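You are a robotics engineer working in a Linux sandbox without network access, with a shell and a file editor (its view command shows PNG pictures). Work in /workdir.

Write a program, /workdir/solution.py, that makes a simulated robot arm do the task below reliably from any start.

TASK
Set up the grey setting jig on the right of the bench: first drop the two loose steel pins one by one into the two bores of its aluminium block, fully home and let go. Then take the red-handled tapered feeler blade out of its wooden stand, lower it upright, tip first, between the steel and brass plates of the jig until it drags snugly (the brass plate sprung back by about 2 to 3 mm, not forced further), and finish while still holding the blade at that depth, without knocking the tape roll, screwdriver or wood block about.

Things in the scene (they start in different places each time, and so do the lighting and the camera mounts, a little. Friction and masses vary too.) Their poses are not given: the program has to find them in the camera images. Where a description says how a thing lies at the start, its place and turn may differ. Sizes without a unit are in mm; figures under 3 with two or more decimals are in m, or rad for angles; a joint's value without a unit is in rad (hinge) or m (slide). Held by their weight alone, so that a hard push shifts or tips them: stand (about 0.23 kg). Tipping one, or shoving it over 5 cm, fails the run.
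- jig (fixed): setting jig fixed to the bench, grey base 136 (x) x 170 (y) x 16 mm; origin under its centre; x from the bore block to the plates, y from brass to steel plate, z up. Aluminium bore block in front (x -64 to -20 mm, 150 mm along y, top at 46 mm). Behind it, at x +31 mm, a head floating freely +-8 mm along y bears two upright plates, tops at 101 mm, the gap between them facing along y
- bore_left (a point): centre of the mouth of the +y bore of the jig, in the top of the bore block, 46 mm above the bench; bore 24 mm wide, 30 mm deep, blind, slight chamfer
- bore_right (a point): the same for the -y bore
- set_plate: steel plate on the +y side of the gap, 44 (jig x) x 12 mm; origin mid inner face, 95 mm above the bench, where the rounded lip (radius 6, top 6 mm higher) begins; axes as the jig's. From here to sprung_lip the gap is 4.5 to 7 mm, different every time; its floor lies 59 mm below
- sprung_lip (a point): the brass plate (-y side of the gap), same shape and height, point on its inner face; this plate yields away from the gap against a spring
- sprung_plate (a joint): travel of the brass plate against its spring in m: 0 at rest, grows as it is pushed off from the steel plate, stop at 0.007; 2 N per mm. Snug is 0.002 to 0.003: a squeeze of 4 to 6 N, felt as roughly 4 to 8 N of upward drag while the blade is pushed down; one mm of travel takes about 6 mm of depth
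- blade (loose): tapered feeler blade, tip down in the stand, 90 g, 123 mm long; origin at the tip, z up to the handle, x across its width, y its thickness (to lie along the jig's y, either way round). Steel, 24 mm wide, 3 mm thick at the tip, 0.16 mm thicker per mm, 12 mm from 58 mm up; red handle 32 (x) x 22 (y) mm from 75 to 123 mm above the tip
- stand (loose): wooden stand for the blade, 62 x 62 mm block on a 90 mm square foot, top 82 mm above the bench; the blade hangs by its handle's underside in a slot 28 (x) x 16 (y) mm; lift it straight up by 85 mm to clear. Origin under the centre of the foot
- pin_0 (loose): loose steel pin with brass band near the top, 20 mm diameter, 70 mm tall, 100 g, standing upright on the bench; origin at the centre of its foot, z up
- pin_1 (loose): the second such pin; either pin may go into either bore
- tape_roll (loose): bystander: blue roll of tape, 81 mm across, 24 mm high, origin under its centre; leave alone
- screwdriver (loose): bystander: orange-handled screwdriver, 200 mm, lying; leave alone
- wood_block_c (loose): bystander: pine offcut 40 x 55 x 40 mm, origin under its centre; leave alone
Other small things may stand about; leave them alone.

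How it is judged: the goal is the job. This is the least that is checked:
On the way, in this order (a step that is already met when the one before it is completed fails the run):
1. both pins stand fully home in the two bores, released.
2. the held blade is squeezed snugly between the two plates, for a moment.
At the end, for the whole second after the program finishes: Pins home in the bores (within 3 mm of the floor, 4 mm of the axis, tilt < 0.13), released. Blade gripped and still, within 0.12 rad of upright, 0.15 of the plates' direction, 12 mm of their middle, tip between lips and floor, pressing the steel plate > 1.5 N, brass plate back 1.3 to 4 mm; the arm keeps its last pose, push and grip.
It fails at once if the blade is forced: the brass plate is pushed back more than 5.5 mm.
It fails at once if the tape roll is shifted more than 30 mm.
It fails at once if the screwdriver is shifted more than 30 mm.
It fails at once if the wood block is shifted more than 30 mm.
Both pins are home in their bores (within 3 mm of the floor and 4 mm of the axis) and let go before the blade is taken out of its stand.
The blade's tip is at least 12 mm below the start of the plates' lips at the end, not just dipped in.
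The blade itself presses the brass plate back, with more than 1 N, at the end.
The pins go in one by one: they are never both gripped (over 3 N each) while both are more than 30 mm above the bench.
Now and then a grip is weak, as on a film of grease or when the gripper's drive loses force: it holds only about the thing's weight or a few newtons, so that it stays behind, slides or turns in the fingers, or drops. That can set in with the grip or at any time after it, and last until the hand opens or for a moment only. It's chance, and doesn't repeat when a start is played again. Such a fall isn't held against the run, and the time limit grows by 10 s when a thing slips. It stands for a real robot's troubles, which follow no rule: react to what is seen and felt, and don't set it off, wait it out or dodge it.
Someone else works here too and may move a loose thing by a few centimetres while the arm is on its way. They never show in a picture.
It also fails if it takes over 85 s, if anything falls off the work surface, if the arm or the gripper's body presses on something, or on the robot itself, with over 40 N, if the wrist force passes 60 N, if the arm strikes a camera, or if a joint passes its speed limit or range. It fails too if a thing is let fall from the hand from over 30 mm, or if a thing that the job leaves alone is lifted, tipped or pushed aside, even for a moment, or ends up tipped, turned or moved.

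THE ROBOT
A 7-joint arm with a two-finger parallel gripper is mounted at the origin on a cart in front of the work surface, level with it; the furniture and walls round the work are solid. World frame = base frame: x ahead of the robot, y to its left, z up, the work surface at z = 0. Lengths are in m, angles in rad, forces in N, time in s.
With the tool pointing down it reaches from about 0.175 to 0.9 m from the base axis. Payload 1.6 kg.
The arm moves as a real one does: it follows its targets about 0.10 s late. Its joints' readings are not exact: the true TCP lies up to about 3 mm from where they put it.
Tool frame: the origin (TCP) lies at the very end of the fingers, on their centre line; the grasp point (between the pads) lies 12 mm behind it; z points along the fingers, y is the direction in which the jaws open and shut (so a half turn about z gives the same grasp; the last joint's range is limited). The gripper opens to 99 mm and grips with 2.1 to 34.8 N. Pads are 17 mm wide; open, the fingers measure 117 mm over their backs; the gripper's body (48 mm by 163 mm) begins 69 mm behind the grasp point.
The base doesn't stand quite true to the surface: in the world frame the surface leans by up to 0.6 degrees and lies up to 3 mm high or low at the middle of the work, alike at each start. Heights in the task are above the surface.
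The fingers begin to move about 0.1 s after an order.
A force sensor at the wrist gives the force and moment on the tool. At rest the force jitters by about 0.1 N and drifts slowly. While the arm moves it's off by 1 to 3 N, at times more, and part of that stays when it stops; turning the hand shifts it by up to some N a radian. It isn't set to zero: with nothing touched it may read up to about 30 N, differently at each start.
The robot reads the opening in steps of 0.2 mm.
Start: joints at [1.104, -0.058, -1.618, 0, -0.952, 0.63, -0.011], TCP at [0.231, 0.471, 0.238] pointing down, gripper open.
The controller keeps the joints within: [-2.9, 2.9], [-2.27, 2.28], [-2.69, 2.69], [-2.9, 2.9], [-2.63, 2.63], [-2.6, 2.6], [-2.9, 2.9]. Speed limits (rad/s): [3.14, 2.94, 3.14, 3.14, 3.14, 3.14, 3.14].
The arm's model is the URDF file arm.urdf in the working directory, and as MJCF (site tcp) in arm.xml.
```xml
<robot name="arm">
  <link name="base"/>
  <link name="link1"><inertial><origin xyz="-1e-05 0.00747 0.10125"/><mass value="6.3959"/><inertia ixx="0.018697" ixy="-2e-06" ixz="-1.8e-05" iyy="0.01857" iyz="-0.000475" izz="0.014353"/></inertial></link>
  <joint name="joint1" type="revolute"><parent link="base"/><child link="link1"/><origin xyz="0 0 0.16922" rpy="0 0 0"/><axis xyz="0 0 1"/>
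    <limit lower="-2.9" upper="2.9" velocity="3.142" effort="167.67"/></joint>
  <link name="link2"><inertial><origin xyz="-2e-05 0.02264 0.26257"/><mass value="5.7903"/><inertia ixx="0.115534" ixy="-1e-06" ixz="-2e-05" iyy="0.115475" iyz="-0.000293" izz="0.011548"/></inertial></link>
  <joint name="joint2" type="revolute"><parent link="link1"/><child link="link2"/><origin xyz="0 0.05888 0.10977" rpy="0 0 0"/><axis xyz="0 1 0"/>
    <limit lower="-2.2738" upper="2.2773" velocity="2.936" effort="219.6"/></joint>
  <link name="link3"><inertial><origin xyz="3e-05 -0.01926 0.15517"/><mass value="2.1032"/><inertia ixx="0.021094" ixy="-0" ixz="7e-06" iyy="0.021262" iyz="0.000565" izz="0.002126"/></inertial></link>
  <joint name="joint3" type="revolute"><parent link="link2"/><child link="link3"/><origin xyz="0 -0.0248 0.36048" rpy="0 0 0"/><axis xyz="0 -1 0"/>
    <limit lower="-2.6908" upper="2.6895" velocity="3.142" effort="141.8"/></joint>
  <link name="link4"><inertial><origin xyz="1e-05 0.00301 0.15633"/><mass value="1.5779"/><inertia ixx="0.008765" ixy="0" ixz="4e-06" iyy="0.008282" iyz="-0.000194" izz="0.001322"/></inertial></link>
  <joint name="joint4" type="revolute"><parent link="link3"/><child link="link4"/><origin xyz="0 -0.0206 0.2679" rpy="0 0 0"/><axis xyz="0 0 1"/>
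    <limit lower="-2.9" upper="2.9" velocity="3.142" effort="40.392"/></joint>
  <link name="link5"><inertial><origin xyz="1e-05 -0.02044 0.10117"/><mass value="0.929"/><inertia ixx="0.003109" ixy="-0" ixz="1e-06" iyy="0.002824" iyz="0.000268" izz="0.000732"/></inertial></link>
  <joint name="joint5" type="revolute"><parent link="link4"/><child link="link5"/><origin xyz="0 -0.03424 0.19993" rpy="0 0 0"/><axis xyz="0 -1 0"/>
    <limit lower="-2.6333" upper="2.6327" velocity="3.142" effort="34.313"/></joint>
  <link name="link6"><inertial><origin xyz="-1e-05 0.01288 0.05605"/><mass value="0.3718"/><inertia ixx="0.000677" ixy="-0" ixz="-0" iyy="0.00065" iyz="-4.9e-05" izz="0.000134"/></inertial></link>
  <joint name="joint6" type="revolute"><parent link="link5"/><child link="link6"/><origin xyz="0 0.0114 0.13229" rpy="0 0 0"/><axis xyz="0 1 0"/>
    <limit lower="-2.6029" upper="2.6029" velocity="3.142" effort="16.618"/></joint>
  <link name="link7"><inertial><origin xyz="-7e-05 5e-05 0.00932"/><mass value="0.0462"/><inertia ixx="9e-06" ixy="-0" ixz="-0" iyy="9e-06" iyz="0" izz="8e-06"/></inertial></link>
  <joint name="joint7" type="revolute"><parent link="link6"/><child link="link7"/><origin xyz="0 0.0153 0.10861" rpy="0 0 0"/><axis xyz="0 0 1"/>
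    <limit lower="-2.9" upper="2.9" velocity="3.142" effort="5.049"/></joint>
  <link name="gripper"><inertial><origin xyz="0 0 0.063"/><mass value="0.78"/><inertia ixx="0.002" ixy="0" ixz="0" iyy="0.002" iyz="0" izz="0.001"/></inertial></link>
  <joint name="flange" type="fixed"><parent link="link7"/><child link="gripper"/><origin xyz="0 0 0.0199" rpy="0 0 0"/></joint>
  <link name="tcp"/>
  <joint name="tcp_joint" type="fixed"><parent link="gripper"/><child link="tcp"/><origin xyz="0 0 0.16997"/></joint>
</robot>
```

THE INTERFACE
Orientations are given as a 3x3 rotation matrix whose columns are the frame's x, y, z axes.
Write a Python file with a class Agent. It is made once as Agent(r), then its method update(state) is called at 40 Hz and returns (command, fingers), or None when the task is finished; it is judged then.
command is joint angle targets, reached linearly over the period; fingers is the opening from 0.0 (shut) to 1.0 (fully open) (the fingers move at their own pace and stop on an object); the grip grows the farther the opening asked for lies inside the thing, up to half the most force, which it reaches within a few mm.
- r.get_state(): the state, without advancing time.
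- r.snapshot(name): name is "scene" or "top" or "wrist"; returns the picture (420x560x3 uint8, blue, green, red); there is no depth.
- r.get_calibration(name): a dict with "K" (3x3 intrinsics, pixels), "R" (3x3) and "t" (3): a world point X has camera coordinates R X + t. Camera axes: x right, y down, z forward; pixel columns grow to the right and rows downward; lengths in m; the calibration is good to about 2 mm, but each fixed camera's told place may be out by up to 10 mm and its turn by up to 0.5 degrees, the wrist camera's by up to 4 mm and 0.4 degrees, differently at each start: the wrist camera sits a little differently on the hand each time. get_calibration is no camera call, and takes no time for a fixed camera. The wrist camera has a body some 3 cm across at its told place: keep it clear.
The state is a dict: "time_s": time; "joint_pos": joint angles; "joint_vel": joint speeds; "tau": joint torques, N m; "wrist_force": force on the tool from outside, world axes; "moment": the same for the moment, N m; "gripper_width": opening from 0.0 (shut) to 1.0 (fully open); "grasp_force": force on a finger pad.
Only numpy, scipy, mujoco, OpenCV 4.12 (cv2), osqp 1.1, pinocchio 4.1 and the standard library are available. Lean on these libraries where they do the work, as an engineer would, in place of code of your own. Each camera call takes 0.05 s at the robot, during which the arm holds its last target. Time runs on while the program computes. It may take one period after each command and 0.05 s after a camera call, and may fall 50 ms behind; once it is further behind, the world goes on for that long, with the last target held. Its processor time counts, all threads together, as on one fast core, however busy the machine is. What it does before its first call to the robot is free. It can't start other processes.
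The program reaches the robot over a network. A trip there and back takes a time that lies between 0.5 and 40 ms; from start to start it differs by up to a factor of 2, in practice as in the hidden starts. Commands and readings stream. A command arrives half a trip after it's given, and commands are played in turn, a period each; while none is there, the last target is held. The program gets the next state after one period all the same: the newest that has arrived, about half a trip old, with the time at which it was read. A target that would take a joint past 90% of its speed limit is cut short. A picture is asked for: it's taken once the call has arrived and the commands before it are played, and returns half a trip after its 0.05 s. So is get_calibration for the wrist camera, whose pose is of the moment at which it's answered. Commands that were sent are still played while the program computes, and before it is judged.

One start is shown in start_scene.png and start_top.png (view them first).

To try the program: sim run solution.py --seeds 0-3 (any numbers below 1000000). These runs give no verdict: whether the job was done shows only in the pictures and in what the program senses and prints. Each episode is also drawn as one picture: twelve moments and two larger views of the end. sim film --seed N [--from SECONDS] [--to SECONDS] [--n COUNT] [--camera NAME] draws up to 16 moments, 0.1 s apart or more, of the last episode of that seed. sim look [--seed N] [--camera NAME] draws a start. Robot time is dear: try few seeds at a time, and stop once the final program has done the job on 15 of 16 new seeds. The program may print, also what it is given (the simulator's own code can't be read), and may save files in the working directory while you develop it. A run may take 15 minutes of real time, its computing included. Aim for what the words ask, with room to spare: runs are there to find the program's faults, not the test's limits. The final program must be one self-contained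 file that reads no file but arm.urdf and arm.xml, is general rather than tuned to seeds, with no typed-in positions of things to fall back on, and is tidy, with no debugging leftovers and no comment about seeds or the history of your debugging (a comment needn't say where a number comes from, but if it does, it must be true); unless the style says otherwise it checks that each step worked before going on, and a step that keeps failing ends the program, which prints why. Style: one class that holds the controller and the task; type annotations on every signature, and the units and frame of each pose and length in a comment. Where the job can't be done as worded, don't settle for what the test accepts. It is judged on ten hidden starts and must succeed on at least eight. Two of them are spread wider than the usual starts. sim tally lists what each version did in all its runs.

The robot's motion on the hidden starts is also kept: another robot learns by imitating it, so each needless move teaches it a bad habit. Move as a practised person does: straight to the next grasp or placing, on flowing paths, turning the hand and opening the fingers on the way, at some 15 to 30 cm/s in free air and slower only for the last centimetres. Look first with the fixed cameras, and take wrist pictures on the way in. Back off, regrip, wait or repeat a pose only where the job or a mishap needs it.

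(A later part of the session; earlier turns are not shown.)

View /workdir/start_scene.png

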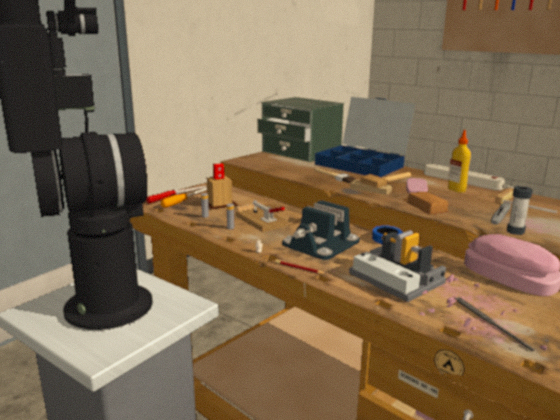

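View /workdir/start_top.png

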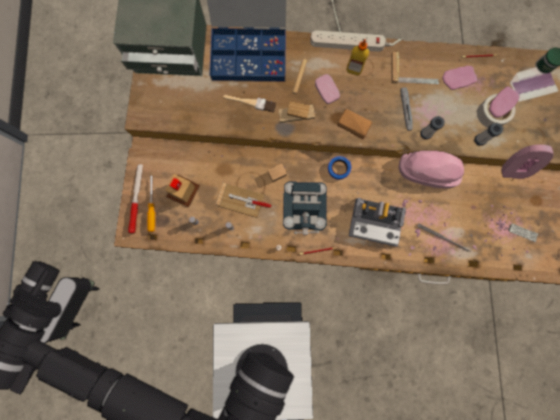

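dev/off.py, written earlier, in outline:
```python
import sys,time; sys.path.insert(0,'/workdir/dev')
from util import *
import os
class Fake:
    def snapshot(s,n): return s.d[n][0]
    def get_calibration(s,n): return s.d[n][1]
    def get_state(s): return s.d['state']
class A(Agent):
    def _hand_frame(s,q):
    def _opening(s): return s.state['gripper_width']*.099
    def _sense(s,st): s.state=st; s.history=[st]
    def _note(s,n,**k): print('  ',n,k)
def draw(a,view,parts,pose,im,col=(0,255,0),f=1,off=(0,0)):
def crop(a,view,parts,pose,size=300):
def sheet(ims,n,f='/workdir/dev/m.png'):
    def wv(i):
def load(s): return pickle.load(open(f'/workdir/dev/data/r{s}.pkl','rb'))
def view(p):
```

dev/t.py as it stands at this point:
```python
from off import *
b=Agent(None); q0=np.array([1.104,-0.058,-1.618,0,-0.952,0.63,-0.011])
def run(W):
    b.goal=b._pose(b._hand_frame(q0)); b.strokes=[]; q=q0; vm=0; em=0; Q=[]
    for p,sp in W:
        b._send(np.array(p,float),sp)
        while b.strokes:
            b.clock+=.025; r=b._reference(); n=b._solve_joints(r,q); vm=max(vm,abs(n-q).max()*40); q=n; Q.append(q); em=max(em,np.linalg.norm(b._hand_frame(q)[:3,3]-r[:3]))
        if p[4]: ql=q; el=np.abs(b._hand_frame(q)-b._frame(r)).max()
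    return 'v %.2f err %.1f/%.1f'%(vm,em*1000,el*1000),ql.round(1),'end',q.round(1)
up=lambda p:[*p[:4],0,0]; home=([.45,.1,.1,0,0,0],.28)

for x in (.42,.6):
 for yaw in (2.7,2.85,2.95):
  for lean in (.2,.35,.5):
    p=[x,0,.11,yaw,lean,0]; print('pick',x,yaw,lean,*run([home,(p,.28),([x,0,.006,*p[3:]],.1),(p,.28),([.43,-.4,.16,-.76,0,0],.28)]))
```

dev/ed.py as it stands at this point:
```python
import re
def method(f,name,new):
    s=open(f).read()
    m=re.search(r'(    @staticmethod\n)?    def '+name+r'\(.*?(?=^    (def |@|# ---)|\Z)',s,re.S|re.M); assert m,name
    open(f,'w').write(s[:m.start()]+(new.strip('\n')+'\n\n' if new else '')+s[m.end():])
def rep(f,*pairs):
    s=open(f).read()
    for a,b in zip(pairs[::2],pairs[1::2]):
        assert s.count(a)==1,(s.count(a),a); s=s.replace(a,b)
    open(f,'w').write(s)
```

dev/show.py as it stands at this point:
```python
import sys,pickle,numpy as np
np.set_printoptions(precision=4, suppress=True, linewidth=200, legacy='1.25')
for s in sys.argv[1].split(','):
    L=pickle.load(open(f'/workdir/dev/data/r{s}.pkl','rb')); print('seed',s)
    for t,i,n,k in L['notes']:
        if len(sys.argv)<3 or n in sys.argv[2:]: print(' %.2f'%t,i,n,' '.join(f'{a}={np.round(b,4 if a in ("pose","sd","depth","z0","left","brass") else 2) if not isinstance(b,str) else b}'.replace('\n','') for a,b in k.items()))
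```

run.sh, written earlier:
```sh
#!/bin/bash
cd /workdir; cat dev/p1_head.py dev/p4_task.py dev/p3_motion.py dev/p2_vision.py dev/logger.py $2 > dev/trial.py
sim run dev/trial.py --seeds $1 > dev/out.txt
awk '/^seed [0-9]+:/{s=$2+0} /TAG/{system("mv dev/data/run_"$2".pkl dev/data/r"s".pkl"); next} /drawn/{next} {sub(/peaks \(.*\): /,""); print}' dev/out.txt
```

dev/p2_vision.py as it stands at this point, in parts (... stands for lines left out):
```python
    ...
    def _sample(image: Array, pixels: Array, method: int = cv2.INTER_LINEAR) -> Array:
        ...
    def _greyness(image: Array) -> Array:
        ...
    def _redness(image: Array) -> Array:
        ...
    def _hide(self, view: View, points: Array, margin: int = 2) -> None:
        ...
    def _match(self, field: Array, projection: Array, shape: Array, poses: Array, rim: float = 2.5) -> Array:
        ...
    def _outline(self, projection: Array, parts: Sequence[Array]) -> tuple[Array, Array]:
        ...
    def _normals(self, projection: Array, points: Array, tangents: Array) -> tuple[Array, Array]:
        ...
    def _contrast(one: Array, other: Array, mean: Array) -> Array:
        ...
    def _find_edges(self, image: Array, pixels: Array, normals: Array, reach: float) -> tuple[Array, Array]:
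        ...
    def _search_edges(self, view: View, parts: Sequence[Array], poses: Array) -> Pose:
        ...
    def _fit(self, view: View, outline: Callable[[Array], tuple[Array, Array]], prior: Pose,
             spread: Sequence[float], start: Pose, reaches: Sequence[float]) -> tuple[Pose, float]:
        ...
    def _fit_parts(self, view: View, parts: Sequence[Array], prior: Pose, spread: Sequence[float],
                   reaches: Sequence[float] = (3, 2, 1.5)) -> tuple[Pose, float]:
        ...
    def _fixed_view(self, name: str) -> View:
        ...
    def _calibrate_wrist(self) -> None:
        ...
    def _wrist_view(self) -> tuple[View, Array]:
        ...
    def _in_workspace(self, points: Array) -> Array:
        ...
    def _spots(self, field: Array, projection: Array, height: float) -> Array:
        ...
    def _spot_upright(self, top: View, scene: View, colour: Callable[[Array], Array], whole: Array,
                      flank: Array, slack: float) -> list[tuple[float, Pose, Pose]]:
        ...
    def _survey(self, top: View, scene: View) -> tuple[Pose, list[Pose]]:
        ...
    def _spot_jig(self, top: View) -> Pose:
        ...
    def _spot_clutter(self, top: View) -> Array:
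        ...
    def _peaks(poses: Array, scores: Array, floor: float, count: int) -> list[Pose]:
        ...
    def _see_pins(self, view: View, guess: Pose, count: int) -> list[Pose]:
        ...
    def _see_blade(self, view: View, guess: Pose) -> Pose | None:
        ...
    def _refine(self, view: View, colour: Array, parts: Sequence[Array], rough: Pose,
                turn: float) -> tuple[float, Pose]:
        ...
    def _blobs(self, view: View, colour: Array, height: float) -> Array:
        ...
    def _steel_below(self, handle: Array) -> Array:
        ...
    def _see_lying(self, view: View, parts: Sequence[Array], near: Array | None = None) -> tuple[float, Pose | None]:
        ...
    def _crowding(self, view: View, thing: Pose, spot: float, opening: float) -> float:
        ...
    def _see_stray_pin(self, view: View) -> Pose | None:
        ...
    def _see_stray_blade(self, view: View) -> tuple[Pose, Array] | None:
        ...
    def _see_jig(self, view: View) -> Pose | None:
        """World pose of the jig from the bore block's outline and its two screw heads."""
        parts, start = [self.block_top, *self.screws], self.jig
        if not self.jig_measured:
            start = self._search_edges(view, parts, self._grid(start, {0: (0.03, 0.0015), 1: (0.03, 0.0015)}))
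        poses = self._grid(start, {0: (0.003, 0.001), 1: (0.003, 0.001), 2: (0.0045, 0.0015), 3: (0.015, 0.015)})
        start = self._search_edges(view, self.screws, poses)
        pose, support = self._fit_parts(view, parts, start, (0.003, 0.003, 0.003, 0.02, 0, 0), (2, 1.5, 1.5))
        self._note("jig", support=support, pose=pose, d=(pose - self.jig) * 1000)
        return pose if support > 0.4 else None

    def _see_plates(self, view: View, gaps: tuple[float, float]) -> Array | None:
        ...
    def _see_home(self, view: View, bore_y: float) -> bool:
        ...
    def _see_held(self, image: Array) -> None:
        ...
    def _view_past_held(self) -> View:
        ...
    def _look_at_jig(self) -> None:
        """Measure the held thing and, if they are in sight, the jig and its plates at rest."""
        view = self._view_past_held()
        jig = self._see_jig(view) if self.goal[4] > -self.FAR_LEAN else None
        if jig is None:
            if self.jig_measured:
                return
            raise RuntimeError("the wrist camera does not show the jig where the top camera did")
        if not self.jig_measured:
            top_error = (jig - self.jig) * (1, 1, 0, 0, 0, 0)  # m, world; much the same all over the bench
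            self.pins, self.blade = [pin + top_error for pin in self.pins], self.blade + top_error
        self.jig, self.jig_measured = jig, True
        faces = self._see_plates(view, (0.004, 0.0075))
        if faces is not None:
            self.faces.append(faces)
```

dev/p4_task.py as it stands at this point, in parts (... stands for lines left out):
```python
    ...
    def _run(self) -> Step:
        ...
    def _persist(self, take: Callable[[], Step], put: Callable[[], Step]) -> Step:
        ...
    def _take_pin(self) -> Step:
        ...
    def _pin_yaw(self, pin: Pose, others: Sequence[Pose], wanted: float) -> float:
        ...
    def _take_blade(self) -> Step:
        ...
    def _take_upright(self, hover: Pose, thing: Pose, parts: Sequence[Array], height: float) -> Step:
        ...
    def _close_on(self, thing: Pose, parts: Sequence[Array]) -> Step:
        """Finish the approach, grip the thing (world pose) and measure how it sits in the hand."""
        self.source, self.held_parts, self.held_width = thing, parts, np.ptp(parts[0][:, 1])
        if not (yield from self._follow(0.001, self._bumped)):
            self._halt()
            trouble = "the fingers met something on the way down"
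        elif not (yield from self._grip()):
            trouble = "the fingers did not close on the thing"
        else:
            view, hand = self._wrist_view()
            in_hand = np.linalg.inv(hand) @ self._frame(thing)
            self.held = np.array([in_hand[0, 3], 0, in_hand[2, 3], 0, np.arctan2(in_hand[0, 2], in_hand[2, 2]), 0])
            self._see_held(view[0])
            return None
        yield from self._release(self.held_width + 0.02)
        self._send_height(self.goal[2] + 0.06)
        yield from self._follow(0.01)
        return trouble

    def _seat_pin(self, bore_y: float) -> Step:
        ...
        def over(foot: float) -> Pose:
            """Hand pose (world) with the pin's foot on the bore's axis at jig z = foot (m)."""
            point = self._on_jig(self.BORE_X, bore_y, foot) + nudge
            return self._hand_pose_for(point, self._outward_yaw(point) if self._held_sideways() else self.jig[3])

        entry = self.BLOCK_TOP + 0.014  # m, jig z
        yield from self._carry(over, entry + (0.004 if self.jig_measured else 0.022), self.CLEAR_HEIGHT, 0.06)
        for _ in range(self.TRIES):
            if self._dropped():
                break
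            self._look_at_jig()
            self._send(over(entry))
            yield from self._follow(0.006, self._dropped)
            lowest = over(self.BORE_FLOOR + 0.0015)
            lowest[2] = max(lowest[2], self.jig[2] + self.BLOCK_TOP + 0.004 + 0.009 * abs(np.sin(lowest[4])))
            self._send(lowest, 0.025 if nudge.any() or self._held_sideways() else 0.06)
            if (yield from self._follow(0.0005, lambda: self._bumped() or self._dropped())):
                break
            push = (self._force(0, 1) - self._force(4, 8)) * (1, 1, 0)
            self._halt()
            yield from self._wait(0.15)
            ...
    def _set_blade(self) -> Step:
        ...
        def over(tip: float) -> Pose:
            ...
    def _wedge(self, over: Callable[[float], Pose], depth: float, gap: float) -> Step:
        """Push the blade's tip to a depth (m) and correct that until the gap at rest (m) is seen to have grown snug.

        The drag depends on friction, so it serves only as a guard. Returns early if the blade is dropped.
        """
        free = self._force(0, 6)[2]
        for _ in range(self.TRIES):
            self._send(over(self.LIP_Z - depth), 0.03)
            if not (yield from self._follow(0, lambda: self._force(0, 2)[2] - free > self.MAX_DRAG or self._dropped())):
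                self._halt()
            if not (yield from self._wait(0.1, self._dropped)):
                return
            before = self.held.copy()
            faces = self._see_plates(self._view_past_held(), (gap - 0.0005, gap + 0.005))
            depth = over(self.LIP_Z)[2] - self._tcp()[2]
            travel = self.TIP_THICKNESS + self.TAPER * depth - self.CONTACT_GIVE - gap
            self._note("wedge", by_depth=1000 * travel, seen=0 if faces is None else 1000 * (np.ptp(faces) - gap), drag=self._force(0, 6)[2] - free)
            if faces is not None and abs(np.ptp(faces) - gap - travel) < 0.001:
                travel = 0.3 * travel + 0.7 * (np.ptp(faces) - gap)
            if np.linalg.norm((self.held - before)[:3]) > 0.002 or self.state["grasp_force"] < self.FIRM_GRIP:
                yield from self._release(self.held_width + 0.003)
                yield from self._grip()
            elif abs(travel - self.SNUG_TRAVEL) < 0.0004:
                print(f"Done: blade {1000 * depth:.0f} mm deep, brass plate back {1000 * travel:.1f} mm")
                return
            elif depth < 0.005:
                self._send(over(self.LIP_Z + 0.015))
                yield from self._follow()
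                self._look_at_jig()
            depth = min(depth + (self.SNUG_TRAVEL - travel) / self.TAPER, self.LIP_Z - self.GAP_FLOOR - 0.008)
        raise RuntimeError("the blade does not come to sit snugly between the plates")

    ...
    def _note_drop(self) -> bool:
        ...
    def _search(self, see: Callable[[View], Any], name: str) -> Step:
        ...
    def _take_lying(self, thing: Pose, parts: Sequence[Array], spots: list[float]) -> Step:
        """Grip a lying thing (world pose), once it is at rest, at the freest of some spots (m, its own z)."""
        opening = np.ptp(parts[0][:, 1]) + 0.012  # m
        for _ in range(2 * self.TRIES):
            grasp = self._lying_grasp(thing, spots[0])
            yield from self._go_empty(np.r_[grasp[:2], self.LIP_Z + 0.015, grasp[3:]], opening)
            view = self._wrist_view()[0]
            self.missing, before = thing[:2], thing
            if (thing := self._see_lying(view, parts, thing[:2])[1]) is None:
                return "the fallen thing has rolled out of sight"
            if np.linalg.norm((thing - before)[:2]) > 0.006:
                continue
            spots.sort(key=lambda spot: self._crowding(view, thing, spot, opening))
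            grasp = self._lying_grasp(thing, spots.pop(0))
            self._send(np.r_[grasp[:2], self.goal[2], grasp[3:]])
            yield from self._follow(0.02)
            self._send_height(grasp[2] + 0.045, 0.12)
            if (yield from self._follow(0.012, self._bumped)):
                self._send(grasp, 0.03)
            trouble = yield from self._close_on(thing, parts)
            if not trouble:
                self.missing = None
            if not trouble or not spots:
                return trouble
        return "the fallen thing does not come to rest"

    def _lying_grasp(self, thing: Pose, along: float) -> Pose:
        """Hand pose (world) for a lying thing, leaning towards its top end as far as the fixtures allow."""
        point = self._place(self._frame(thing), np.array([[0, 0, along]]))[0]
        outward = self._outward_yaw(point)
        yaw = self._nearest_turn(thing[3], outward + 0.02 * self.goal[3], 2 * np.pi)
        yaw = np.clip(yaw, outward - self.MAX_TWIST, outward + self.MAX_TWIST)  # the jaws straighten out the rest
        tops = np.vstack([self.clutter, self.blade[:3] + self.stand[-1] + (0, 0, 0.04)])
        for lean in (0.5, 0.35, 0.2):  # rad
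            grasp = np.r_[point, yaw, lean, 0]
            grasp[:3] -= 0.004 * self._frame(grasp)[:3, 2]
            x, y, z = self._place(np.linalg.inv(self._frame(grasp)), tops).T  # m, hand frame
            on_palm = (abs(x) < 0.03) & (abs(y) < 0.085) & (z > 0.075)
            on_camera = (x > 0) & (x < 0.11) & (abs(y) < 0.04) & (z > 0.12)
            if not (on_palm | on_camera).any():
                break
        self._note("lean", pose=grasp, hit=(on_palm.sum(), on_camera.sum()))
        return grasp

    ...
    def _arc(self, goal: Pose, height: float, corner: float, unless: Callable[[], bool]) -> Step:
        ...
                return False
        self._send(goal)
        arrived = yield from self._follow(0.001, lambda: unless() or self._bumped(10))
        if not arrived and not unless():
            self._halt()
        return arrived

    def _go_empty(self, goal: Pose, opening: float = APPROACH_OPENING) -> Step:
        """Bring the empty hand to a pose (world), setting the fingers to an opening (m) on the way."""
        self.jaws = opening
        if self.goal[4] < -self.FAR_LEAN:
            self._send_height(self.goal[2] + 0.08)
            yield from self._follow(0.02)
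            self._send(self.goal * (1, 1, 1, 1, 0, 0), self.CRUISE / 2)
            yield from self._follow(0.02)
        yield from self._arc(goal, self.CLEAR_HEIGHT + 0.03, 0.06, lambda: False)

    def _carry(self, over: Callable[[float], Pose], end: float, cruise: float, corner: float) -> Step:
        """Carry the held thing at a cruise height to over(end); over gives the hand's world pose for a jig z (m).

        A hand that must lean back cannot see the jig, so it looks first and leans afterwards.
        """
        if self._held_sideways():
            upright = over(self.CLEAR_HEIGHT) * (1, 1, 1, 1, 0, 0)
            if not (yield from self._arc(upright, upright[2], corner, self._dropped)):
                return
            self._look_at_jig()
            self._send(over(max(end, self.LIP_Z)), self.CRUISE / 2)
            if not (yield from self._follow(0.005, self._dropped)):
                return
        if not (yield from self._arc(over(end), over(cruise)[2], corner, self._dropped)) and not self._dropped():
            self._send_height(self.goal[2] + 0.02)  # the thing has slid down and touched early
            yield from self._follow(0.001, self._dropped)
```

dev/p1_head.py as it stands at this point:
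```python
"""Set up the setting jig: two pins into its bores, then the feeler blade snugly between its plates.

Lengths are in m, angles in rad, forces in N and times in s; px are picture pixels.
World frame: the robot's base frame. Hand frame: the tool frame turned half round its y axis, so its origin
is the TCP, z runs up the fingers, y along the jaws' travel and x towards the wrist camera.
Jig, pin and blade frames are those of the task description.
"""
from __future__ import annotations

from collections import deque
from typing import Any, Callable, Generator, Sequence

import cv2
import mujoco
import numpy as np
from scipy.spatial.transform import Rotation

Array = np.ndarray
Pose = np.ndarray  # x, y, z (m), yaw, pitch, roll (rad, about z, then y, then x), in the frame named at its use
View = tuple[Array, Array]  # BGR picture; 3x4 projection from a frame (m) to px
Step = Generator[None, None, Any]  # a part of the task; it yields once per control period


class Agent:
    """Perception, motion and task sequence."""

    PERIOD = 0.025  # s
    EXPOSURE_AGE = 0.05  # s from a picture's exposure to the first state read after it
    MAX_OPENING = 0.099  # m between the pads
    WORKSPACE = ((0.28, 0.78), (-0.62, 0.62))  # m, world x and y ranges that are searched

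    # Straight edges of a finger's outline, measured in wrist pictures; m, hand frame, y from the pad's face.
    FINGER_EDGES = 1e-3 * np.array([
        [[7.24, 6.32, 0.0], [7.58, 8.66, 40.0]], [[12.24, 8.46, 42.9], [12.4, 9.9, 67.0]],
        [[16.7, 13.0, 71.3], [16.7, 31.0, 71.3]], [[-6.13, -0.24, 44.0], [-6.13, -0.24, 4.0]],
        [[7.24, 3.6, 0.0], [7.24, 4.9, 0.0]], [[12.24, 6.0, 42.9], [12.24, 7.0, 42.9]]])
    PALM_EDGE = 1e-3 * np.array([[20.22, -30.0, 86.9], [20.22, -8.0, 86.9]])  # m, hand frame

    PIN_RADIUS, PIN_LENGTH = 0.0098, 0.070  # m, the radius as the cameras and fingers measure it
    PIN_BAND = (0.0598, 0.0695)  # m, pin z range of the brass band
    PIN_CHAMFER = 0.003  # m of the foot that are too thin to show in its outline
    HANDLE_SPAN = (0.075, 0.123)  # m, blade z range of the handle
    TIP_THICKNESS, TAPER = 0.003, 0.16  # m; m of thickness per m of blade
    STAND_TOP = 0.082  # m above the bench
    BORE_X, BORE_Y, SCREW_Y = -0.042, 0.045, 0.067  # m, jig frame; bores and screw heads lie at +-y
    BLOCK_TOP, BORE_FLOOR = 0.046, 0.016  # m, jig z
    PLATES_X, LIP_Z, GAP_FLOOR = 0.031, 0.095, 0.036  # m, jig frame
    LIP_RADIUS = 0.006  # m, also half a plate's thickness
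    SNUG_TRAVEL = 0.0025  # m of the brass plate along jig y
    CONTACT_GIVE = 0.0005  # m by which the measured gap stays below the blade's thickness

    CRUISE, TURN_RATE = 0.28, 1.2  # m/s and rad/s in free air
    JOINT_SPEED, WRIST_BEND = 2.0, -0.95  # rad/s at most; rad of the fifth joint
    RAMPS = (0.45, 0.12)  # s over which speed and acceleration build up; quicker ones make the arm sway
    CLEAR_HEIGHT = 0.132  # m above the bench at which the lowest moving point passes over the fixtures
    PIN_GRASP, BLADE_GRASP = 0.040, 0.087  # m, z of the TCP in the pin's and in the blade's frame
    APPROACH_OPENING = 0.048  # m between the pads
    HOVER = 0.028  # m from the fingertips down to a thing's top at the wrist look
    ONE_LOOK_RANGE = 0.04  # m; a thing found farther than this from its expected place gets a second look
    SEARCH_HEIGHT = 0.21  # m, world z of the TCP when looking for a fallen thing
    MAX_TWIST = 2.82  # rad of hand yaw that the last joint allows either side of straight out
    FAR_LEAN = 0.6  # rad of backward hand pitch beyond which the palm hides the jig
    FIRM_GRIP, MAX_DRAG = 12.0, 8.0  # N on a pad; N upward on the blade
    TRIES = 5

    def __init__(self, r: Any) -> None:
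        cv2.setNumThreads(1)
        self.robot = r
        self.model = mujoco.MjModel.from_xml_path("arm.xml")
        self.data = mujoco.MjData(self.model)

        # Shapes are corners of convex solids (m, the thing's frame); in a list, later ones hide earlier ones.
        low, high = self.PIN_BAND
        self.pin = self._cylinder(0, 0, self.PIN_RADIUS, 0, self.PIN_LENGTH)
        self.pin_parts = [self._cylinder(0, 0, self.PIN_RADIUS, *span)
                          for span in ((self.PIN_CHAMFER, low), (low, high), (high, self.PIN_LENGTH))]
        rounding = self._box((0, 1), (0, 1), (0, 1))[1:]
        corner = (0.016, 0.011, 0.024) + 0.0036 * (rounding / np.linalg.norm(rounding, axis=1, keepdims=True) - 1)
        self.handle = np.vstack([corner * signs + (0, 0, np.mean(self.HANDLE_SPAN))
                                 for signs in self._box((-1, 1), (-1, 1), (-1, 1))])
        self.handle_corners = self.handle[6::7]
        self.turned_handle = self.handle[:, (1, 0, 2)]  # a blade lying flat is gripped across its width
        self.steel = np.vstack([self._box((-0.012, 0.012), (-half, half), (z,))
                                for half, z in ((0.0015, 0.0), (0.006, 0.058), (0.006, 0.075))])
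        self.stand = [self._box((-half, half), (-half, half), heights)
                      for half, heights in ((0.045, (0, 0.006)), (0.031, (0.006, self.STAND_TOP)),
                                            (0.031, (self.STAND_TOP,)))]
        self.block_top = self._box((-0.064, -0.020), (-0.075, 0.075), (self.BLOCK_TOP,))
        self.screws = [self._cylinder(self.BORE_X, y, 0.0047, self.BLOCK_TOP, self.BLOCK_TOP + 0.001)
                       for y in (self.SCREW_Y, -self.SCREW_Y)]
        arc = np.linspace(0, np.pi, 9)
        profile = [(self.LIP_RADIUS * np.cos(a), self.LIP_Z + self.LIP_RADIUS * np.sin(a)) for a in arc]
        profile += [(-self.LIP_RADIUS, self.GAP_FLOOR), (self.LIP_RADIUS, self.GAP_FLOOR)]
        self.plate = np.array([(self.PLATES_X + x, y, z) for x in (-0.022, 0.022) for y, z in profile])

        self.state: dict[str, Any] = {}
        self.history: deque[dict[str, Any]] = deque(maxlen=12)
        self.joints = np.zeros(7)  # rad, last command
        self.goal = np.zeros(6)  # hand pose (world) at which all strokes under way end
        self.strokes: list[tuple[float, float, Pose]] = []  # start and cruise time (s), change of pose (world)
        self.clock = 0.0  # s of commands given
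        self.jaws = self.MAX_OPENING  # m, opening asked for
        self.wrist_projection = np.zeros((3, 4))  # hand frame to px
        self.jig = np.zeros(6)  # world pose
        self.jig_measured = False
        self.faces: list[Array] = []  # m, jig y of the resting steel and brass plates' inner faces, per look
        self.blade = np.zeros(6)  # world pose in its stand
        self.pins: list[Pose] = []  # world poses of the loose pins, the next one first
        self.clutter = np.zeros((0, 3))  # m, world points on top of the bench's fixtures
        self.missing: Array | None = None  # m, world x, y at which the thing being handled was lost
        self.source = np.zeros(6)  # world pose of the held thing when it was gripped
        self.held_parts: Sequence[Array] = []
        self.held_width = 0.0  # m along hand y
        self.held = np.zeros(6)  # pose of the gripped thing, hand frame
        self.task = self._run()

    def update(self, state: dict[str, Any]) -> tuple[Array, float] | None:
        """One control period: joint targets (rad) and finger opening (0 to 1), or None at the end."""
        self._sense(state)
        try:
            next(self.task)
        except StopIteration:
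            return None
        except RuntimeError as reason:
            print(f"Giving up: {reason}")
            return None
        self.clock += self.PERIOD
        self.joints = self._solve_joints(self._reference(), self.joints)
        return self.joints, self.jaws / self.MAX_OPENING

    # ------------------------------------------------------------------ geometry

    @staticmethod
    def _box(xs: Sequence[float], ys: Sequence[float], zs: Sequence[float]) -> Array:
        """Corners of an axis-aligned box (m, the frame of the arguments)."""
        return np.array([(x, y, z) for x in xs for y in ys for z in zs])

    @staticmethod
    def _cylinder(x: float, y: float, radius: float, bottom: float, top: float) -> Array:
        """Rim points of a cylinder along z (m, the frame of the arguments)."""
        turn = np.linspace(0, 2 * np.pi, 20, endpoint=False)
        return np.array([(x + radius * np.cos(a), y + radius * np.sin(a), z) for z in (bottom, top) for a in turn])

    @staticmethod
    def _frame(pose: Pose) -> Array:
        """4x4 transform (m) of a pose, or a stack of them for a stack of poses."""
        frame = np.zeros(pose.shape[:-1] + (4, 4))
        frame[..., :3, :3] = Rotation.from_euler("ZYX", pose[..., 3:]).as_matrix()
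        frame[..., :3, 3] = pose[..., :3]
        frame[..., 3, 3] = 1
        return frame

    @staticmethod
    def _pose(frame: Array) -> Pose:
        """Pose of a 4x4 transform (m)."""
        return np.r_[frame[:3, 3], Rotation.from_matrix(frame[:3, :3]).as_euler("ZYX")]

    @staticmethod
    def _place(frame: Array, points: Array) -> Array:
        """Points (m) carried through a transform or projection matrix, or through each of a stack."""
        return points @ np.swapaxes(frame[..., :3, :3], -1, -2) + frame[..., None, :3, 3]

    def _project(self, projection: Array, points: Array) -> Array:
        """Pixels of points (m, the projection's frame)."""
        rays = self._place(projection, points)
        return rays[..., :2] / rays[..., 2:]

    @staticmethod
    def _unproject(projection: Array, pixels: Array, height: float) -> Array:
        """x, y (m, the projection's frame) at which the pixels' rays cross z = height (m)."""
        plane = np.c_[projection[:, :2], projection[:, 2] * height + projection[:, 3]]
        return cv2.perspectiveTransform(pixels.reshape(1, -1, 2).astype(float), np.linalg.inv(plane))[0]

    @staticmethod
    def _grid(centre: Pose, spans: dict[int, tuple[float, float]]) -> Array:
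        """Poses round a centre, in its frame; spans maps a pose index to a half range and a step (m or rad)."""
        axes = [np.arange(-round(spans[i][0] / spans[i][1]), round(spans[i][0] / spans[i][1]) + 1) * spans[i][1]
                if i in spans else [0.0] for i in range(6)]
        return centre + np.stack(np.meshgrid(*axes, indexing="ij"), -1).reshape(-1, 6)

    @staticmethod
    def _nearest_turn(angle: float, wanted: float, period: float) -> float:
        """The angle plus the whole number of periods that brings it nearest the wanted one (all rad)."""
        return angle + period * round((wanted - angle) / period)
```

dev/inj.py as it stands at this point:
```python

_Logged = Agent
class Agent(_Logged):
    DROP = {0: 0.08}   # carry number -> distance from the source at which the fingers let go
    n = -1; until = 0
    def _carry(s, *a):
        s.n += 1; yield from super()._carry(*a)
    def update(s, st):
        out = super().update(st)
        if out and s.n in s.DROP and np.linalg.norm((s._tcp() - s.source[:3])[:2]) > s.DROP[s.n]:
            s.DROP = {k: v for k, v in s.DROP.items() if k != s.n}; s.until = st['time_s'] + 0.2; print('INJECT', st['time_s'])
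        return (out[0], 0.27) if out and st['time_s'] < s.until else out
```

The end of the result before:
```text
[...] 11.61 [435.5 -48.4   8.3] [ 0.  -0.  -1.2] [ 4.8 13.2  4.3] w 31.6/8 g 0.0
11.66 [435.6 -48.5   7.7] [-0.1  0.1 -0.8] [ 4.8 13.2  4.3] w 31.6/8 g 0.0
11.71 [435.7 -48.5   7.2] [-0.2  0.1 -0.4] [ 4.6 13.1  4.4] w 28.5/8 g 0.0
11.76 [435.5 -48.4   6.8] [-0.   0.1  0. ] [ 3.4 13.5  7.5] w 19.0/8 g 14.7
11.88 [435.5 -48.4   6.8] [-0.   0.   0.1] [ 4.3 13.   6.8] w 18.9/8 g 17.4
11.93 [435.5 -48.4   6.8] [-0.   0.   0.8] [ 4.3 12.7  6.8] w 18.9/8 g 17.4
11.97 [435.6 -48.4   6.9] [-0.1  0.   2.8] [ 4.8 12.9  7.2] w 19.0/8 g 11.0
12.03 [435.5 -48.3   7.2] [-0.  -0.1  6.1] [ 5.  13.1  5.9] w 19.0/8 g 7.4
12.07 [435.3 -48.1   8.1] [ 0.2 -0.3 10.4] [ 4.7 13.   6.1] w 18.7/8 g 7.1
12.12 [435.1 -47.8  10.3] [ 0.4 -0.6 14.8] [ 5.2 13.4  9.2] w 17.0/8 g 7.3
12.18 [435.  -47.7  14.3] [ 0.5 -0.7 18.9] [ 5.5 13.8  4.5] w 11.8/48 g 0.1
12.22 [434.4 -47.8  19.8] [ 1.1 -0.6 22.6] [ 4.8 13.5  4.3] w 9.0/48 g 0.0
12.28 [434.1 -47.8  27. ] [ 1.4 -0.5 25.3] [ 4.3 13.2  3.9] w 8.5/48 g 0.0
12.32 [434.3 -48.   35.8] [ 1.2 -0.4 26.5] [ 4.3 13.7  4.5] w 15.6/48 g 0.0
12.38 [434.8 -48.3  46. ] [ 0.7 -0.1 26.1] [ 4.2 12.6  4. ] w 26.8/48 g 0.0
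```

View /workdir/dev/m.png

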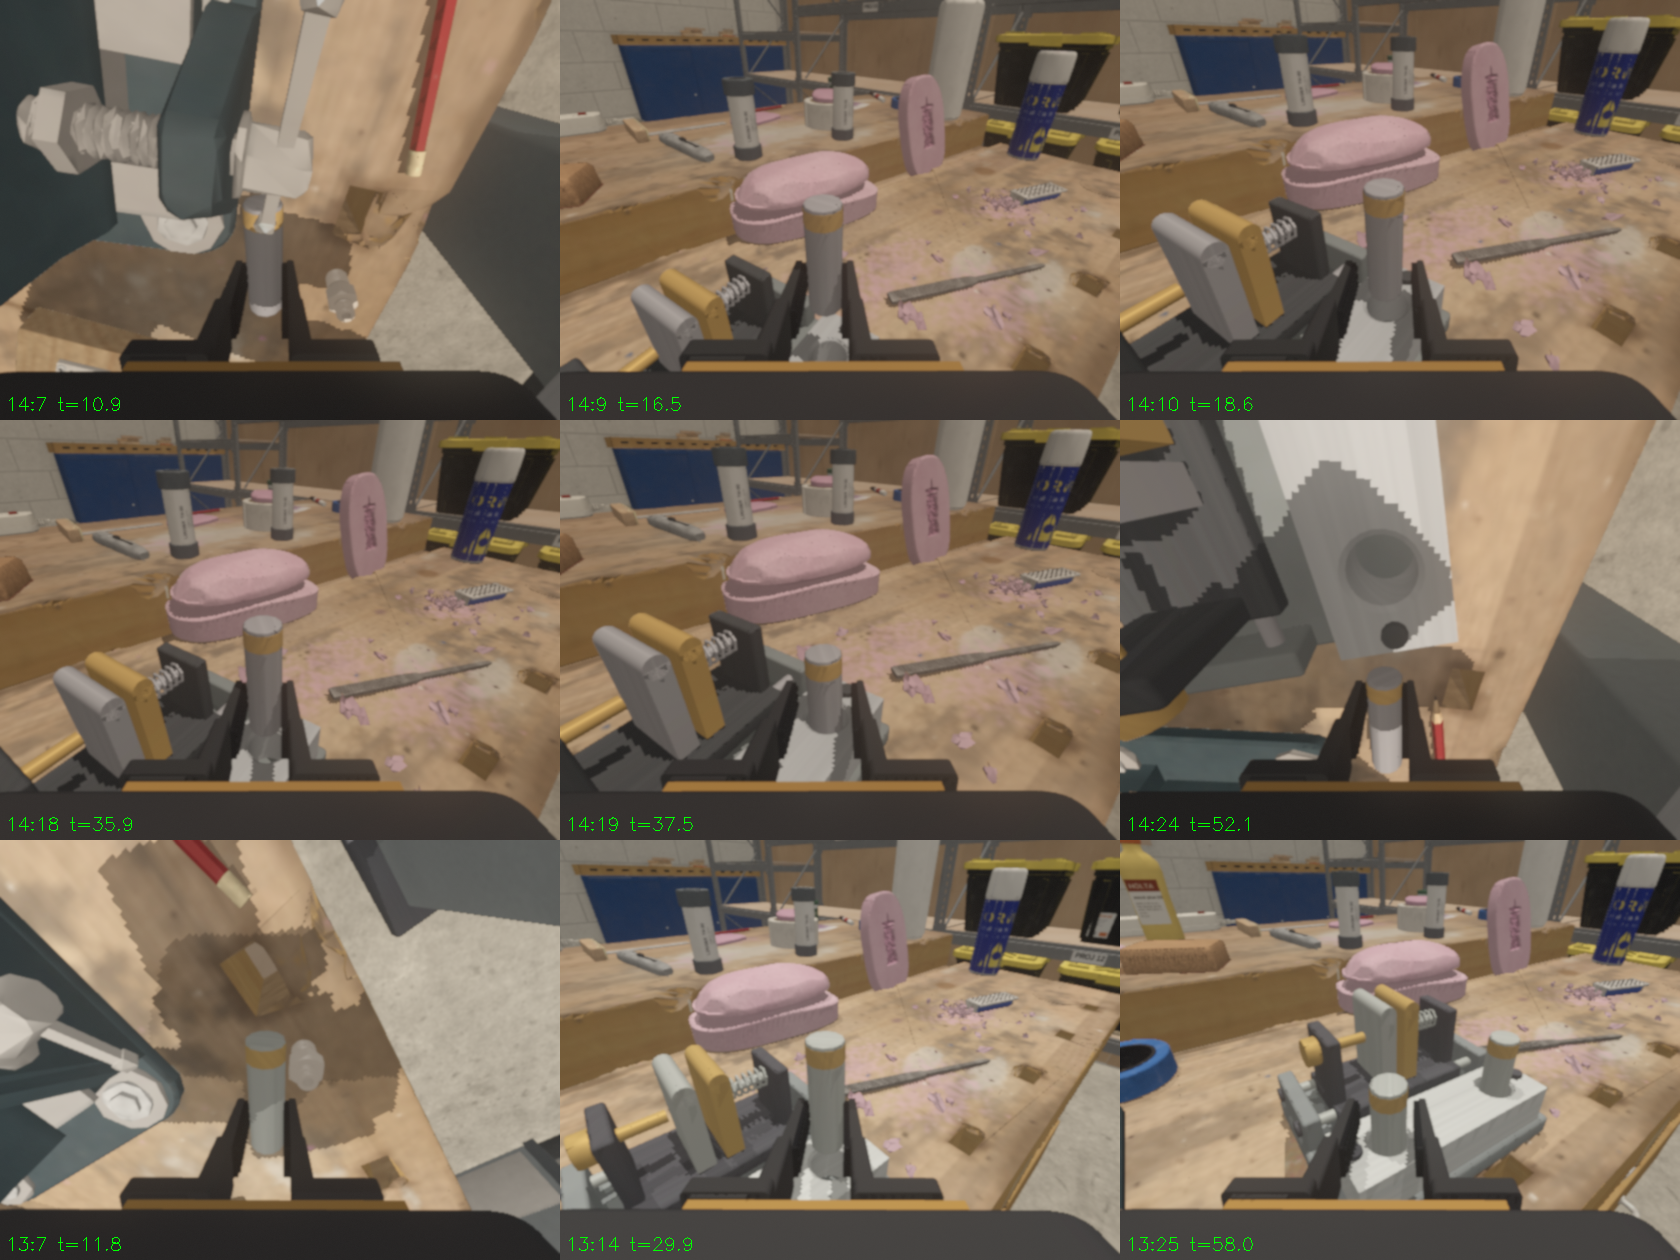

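```bash
cd /workdir; cat > dev/t.py <<'E'
from off import *
from scipy.optimize import least_squares
sift=cv2.SIFT_create(contrastThreshold=0.01); bf=cv2.BFMatcher(); a._note=lambda *x,**k:0
for s in (13,14):
    L=load(s); P=[p for p in L['pics'] if 'P' in p]
    for p in P:
        g=cv2.cvtColor(p['im'],6); m=cv2.erode(np.isfinite(view(p)[0][...,0]).astype('u1'),np.ones((13,13))); kp,p['d']=sift.detectAndCompute(g,m); p['k']=np.array([k.pt for k in kp])-.25
    def rays(p,u,v):
        Pm=p['W']@a._frame(v)@np.linalg.inv(p['hand']); c=-np.linalg.solve(Pm[:,:3],Pm[:,3]); d=np.c_[u,np.ones(len(u))]@np.linalg.inv(Pm[:,:3]).T; return c,d/np.linalg.norm(d,axis=1,keepdims=True)
    def pl(p,u,v):
        c,d=rays(p,u,v[:6]); n=np.array([-v[7],-v[8],1]); return c+d*((v[6]-.5*v[7]-c@n)/(d@n))[:,None]
    MM=[]; v=np.zeros(9)
    for i,p in enumerate(P):
        for q in P[:i]:
            m=[x for x,y in bf.knnMatch(p['d'],q['d'],k=2) if x.distance<.8*y.distance]
            if len(m)<4: continue
            u=p['k'][[x.queryIdx for x in m]]; w=q['k'][[x.trainIdx for x in m]]; X=pl(p,u,v); ok=(np.linalg.norm(X-pl(q,w,v),axis=1)<.015)&(np.linalg.norm(X-p['hand'][:3,3],axis=1)<.28)
            if ok.sum()>3: MM.append((p,q,u[ok][:40],w[ok][:40]))
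    f=lambda v:np.concatenate([(pl(p,u,v)-pl(q,w,v))[:,:2].ravel() for p,q,u,w in MM])*1000
    x=least_squares(f,v,loss='soft_l1',x_scale='jac'); x=least_squares(f,x.x,loss='cauchy',f_scale=.7,x_scale='jac'); print(s,x.x*1000,np.median(abs(x.fun)),sum(len(m[2]) for m in MM if (m[0]['hand'][2,2]<.6)!=(m[1]['hand'][2,2]<.6)))
    faces=np.median([k['faces'] for t,i,n,k in L['notes'] if n=='plates'][:2],0)/1000; ims=[]
    parts=[a.block_top,*a.screws,a.plate+[0,faces[1]-.006,0],a.plate+[0,faces[0]+.006,0]]
    for p in P:
        if p['hand'][2,2]<.6:
            v=view(p); st=a._search_edges(v,parts,a._grid(p['jig'],{i:(.006,.001) for i in range(3)})); J,sup=a._fit_parts(v,parts,st,(.003,.003,.003,.005,0,0),(2,1.5,1.5)); print(round(p['t'],1),((J-p['jig'])*1000).round(1)[:4],round(sup,2)); ims.append(crop(a,v,parts,J,450))
sheet(ims,4)
E
python3 dev/t.py
```

```text
13 [-1.1976 -0.3373 -0.8227 -0.9623 -0.8523  1.633  -3.3571 -0.3645  2.3671] 0.547508100796637 151
25.6 [-2.9  0.7  0.8 -0.4] 0.94
28.0 [-3.5  1.1  1.4 -3.5] 0.83
29.9 [-3.5  1.1  1.4 -3.5] 0.83
31.6 [-3.6  1.2  1.6 -3.1] 0.8
51.8 [-3.5  1.1  0.6 -3.2] 0.65
53.7 [-3.7  1.2  0.7 -3.6] 0.67
55.6 [-3.7  1.3  0.7 -3.8] 0.67
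58.0 [-4.   1.7  0.8 -4.8] 0.72
58.7 [-3.3  1.2  0.5 -5.2] 0.75
14 [-0.8324 -0.4836  0.0621  1.771   1.9835 -1.7248 -4.7207 13.9259  0.5556] 0.6102846951486773 187
16.5 [-2.7  0.7 -0.9 -0.6] 0.97
18.6 [-2.6  0.7  0.2 -1.6] 0.79
19.3 [-2.7  0.8 -0.7 -1.1] 0.87
20.1 [-2.2  0.8 -1.3 -2.1] 0.93
33.9 [-2.6  1.   0.8 -1.9] 0.91
35.9 [-2.6  1.   0.8 -1.8] 0.92
37.5 [-2.2  1.   0.8 -1. ] 0.78
64.4 [-2.7 -0.   0.6 -2. ] 0.61
66.2 [-2.7 -0.1  1.  -1.8] 0.62
68.6 [-2.8  0.3  1.5 -7.4] 0.78
```

```bash
cd /workdir/dev; python3 - <<'E'
from ed import *
f='p2_vision.py'
rep(f,'''        parts, start = [self.block_top, *self.screws], self.jig
        if not self.jig_measured:
''','''        parts, marks, start = [self.block_top, *self.screws], self.screws, self.jig
        if self.goal[4] < -self.FAR_LEAN:  # the palm hides most of the block, so the plates help out
            for steel, brass in self.faces[-1:]:
                parts += [self.plate + (0, y, 0) for y in (brass - self.LIP_RADIUS, steel + self.LIP_RADIUS)]
            marks = parts
        elif not self.jig_measured:
''',"start = self._search_edges(view, self.screws, poses)","start = self._search_edges(view, marks, poses)",
"        jig = self._see_jig(view) if self.goal[4] > -self.FAR_LEAN else None","        jig = self._see_jig(view)","        if faces is not None:\n            self.faces","        if faces is not None and self.goal[4] > -self.FAR_LEAN:\n            self.faces")
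f='p4_task.py'
rep(f,'''            grasp = np.r_[point, yaw, lean, 0]
            grasp[:3] -= 0.004 * self._frame(grasp)[:3, 2]
''','''            grasp = np.r_[point[:2], point[2] - 0.0105 + self.PAD_HALF_WIDTH * np.sin(lean), yaw, lean, 0]
''',"0.009 * abs(np.sin(lowest[4]))","self.PAD_HALF_WIDTH * abs(lowest[4])",
'''        if not (yield from self._follow(0.001, self._bumped)):
            self._halt()
            trouble''','''        wanted_height = self.goal[2]
        if not (yield from self._follow(0.001, self._bumped)):
            self._halt()
        if self.goal[2] > wanted_height + 0.004:
            trouble''',
'''            if (yield from self._follow(0.0005, lambda: self._bumped() or self._dropped())):
                break
            push = (self._force(0, 1) - self._force(4, 8)) * (1, 1, 0)
            self._halt()
''','''            if (yield from self._press(6.0, 0.0005)):
                break
            push = (self._force(0, 1) - self._force(4, 8)) * (1, 1, 0)
''','''        free = self._force(0, 6)[2]
''','','''            if not (yield from self._follow(0, lambda: self._force(0, 2)[2] - free > self.MAX_DRAG or self._dropped())):
                self._halt()
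''','''            free = self._force(0, 6)[2]  # self._note(
            yield from self._press(self.MAX_DRAG, 0.0001)
''',"    def _go_empty(",'''    def _press(self, limit: float, within: float) -> Step:
        """_follow with a thing in the hand; halts and returns False if it drops or is pushed up by the limit (N)."""
        most = self._force(0, 8)[2] + limit
        arrived = yield from self._follow(within, lambda: self._force(0, 1)[2] > most or self._dropped())
        if not arrived:
            self._halt()
        return arrived

    def _go_empty(''',"(1, 1, 1, 1, 0, 0), self.CRUISE / 2)","(1, 1, 1, 1, 0, 0), 0.2)","self.LIP_Z)), self.CRUISE / 2)","self.LIP_Z)), 0.2)","cannot see the jig","sees little of the jig","grasp[2] + 0.045, 0.12","grasp[2] + 0.04, 0.12")
rep('p1_head.py',"    WORKSPACE","    PAD_HALF_WIDTH = 0.0085  # m along hand x\n    WORKSPACE","the palm hides the jig","the palm hides the bore block")
E
sed 's/DROP = {0: 0.08}/DROP = {0: 0.08, 3: 0.13}/' inj.py > inj2.py; ./run.sh 12 dev/inj2.py; sed 's/DROP = {0: 0.08}/DROP = {1: 0.02, 3: 0.04}/' inj.py > inj2.py; ./run.sh 15-16 dev/inj2.py; python3 show.py 12,15,16 lying lean home wedge | cut -c1-150
```

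```text
seed 12: ran (48.58 s, 0.28 s of it while the program computed)
  {'wrist_N': 3.24, 'joint_speed': 0.35}
  printed:
    INJECT 4.7
    5.1 s: the pin slipped out of the fingers
    INJECT 33.8333
    34.2 s: the blade slipped out of the fingers
    Done: blade 34 mm deep, brass plate back 2.5 mm
1 run
seed 15: ran (52.38 s, 0.38 s of it while the program computed)
  {'wrist_N': 3.19, 'joint_speed': 0.36}
  printed:
    INJECT 14.4583
    14.9 s: the pin slipped out of the fingers
    INJECT 35.5667
    35.9 s: the blade slipped out of the fingers
    Done: blade 39 mm deep, brass plate back 2.5 mm
seed 16: ran (76.49 s, 1.31 s of it while the program computed)
  {'wrist_N': 16.42, 'joint_speed': 0.43}; upsets: ['pin_0 was moved 20 mm at 1.7 s']
  printed:
    INJECT 14.6833
    15.1 s: the pin slipped out of the fingers
    INJECT 36.4583
    36.9 s: the blade slipped out of the fingers
    49.1 s: the fingers met something on the way down
    60.7 s: the fallen thing has rolled out of sight
    66.8 s: the fallen thing has rolled out of sight
    74.8 s: the fallen thing has rolled out of sight
    Giving up: 5 tries failed, the last because the fallen thing has rolled out of sight
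2 run
seed 12
 6.13 5 lying merit=0.28 pose=[ 0.4386 -0.0377  0.0099 -1.5373  1.5708  0.    ]
 6.13 5 lean pose=[ 0.4402 -0.0837  0.0011 -1.5373  0.2     0.    ] hit=[29  6]
 8.02 6 lying merit=0.4 pose=[ 0.4397 -0.0388  0.0095 -1.5412  1.5708  0.    ]
 8.02 6 lean pose=[ 0.4405 -0.0648  0.0006 -1.5412  0.2     0.    ] hit=[19  6]
 17.88 10 home support=0.99 d=[ 0.15 -0.1 ]
 28.05 14 home support=0.89 d=[ 1.62 -1.2 ]
 35.17 17 lying merit=0.8700000047683716 pose=[ 0.4844  0.0514  0.008  -1.5317  1.5708  0.    ]
 35.17 17 lying merit=0.20999999344348907 pose=[ 0.482   0.0512  0.0136 -1.5147  1.5708  0.    ]
 35.17 17 lean pose=[ 0.4881 -0.0435 -0.0008 -1.5317  0.2     0.    ] hit=[13 20]
 37.06 18 lying merit=0.7699999809265137 pose=[ 0.4881  0.0525  0.0081  4.7338  1.5708 -0.    ]
 37.06 18 lean pose=[ 0.4901 -0.0424 -0.0007 -1.5494  0.2     0.    ] hit=[14 18]
 47.10 22 wedge by_depth=2.49 seen=0 drag=1.17
seed 15
 8.98 6 home support=0.87 d=[0.38 0.36]
 15.92 9 lying merit=0.29 pose=[ 0.4475  0.0655  0.0073 -1.4543  1.5708  0.    ]
 15.92 9 lean pose=[ 0.4529  0.0198 -0.0015 -1.4543  0.2     0.    ] hit=[ 0 18]
 17.73 10 lying merit=0.36 pose=[ 0.4493  0.0642  0.0079 -1.4759  1.5708 -0.    ]
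 17.73 10 lean pose=[ 0.4537  0.0184 -0.0009 -1.4759  0.2     0.    ] hit=[ 0 17]
 28.14 14 home support=0.74 d=[-3.39  0.33]
 36.88 17 lying merit=0.0 pose=[0.]
 36.88 17 lying merit=0.0 pose=[0.]
 38.13 18 lying merit=0.8100000023841858 pose=[0.7383 0.1839 0.009  4.188  1.5708 0.    ]
 38.13 18 lying merit=0.15000000596046448 pose=[0.7369 0.1832 0.0145 4.1928 1.5708 0.    ]
 38.13 18 lean pose=[ 0.6908  0.1017  0.0026 -2.0952  0.5     0.    ] hit=[0 0]
 40.53 19 lying merit=0.8299999833106995 pose=[0.7414 0.1843 0.0096 4.1692 1.5708 0.    ]
 40.53 19 lean pose=[ 0.6923  0.1029  0.0032 -2.1139  0.5     0.    ] hit=[0 0]
 50.82 23 wedge by_depth=2.49 seen=0 drag=2.75
seed 16
 9.25 6 home support=0.88 d=[1.87 0.7 ]
 16.18 9 lying merit=0.11 pose=[ 0.4776  0.0014  0.0078  4.5203  1.5708 -0.    ]
 16.18 9 lean pose=[ 0.4688 -0.0438 -0.001  -1.7629  0.2     0.    ] hit=[ 3 11]
 18.24 10 lying merit=0.32 pose=[ 0.4778  0.0021  0.009   4.5264  1.5708 -0.    ]
 18.24 10 lean pose=[ 0.4693 -0.0431  0.0002 -1.7568  0.2     0.    ] hit=[2 9]
 28.33 14 home support=0.68 d=[-5.61  2.51]
 29.07 15 home support=0.94 d=[-3.5   1.74]
 37.82 18 lying merit=0.5600000023841858 pose=[0.664  0.1411 0.0091 4.3654 1.5708 0.    ]
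 37.82 18 lying merit=0.0 pose=[0.]
 37.82 18 lean pose=[ 0.6317  0.0517  0.0003 -1.9178  0.2     0.    ] hit=[0 0]
 40.02 19 lying merit=0.7699999809265137 pose=[ 0.668   0.1419  0.0097  4.3419  1.5708 -0.    ]
 40.02 19 lean pose=[ 0.6336  0.0533  0.0022 -1.9413  0.35    0.    ] hit=[0 0]
 42.65 19 lean pose=[ 0.6275  0.0375  0.0009 -1.9413  0.2     0.    ] hit=[0 0]
 43.32 20 lying merit=0.8100000023841858 pose=[0.6683 0.1417 0.0101 4.3404 1.5708 0.    ]
 43.32 20 lean pose=[ 0.6276  0.0374  0.0013 -1.9428  0.2     0.    ] hit=[0 0]
 45.89 20 lean pose=[ 0.6378  0.0635  0.0025 -1.9428  0.35    0.    ] hit=[0 0]
 46.58 21 lying merit=0.7799999713897705 pose=[ 0.6674  0.1406  0.01    4.3436  1.5708 -0.    ]
 46.58 21 lean pose=[ 0.6372  0.0622  0.0024 -1.9396  0.35    0.    ] hit=[0 0]
 51.84 22 lying merit=0.6299999952316284 pose=[0.6666 0.1412 0.0094 4.3367 1.5708 0.    ]
 51.84 22 lying merit=0.0 pose=[0.]
 51.84 22 lean pose=[ 0.6318  0.0529  0.0018 -1.9465  0.35    0.    ] hit=[0 0]
 54.09 23 lying merit=0.8199999928474426 pose=[ 0.6678  0.1415  0.0104  4.3447  1.5708 -0.    ]
 54.09 23 lean pose=[ 0.6337  0.0528  0.0028 -1.9385  0.35    0.    ] hit=[0 0]
 56.69 23 lean pose=[ 0.6276  0.037   0.0016 -1.9385  0.2     0.    ] hit=[0 0]
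 57.36 24 lying merit=0.7699999809265137 pose=[ 0.6676  0.142   0.0102  4.3489  1.5708 -0.    ]
 57.36 24 lean pose=[ 0.6277  0.0373  0.0014 -1.9343  0.2     0.    ] hit=[0 0]
 59.99 24 lean pose=[ 0.6377  0.0635  0.0026 -1.9343  0.35    0.    ] hit=[0 0]
 60.68 25 lying merit=0.0 pose=[0.]
 63.32 26 lying merit=0.0 pose=[0.]
 63.32 26 lying merit=0.0 pose=[0.]
 64.60 27 lying merit=0.0 pose=[0.]
 64.60 27 lying merit=0.1899999976158142 pose=[0.6705 0.1398 0.0152 4.3582 1.5708 0.    ]
 64.60 27 lean pose=[ 0.6375  0.0506  0.0076 -1.925   0.35    0.    ] hit=[0 0]
 66.80 28 lying merit=0.0 pose=[0.]
 69.41 29 lying merit=0.0 pose=[0.]
 69.41 29 lying merit=0.0 pose=[0.]
 70.67 30 lying merit=0.0 pose=[0.]
 70.67 30 lying merit=0.0 pose=[0.]
 72.42 31 lying merit=0.6299999952316284 pose=[0.6683 0.1417 0.0097 4.3238 1.5708 0.    ]
 72.42 31 lying merit=0.0 pose=[0.]
 72.42 31 lean pose=[ 0.6323  0.0537  0.0021 -1.9594  0.35    0.    ] hit=[0 0]
 74.84 32 lying merit=0.0 pose=[0.]
```

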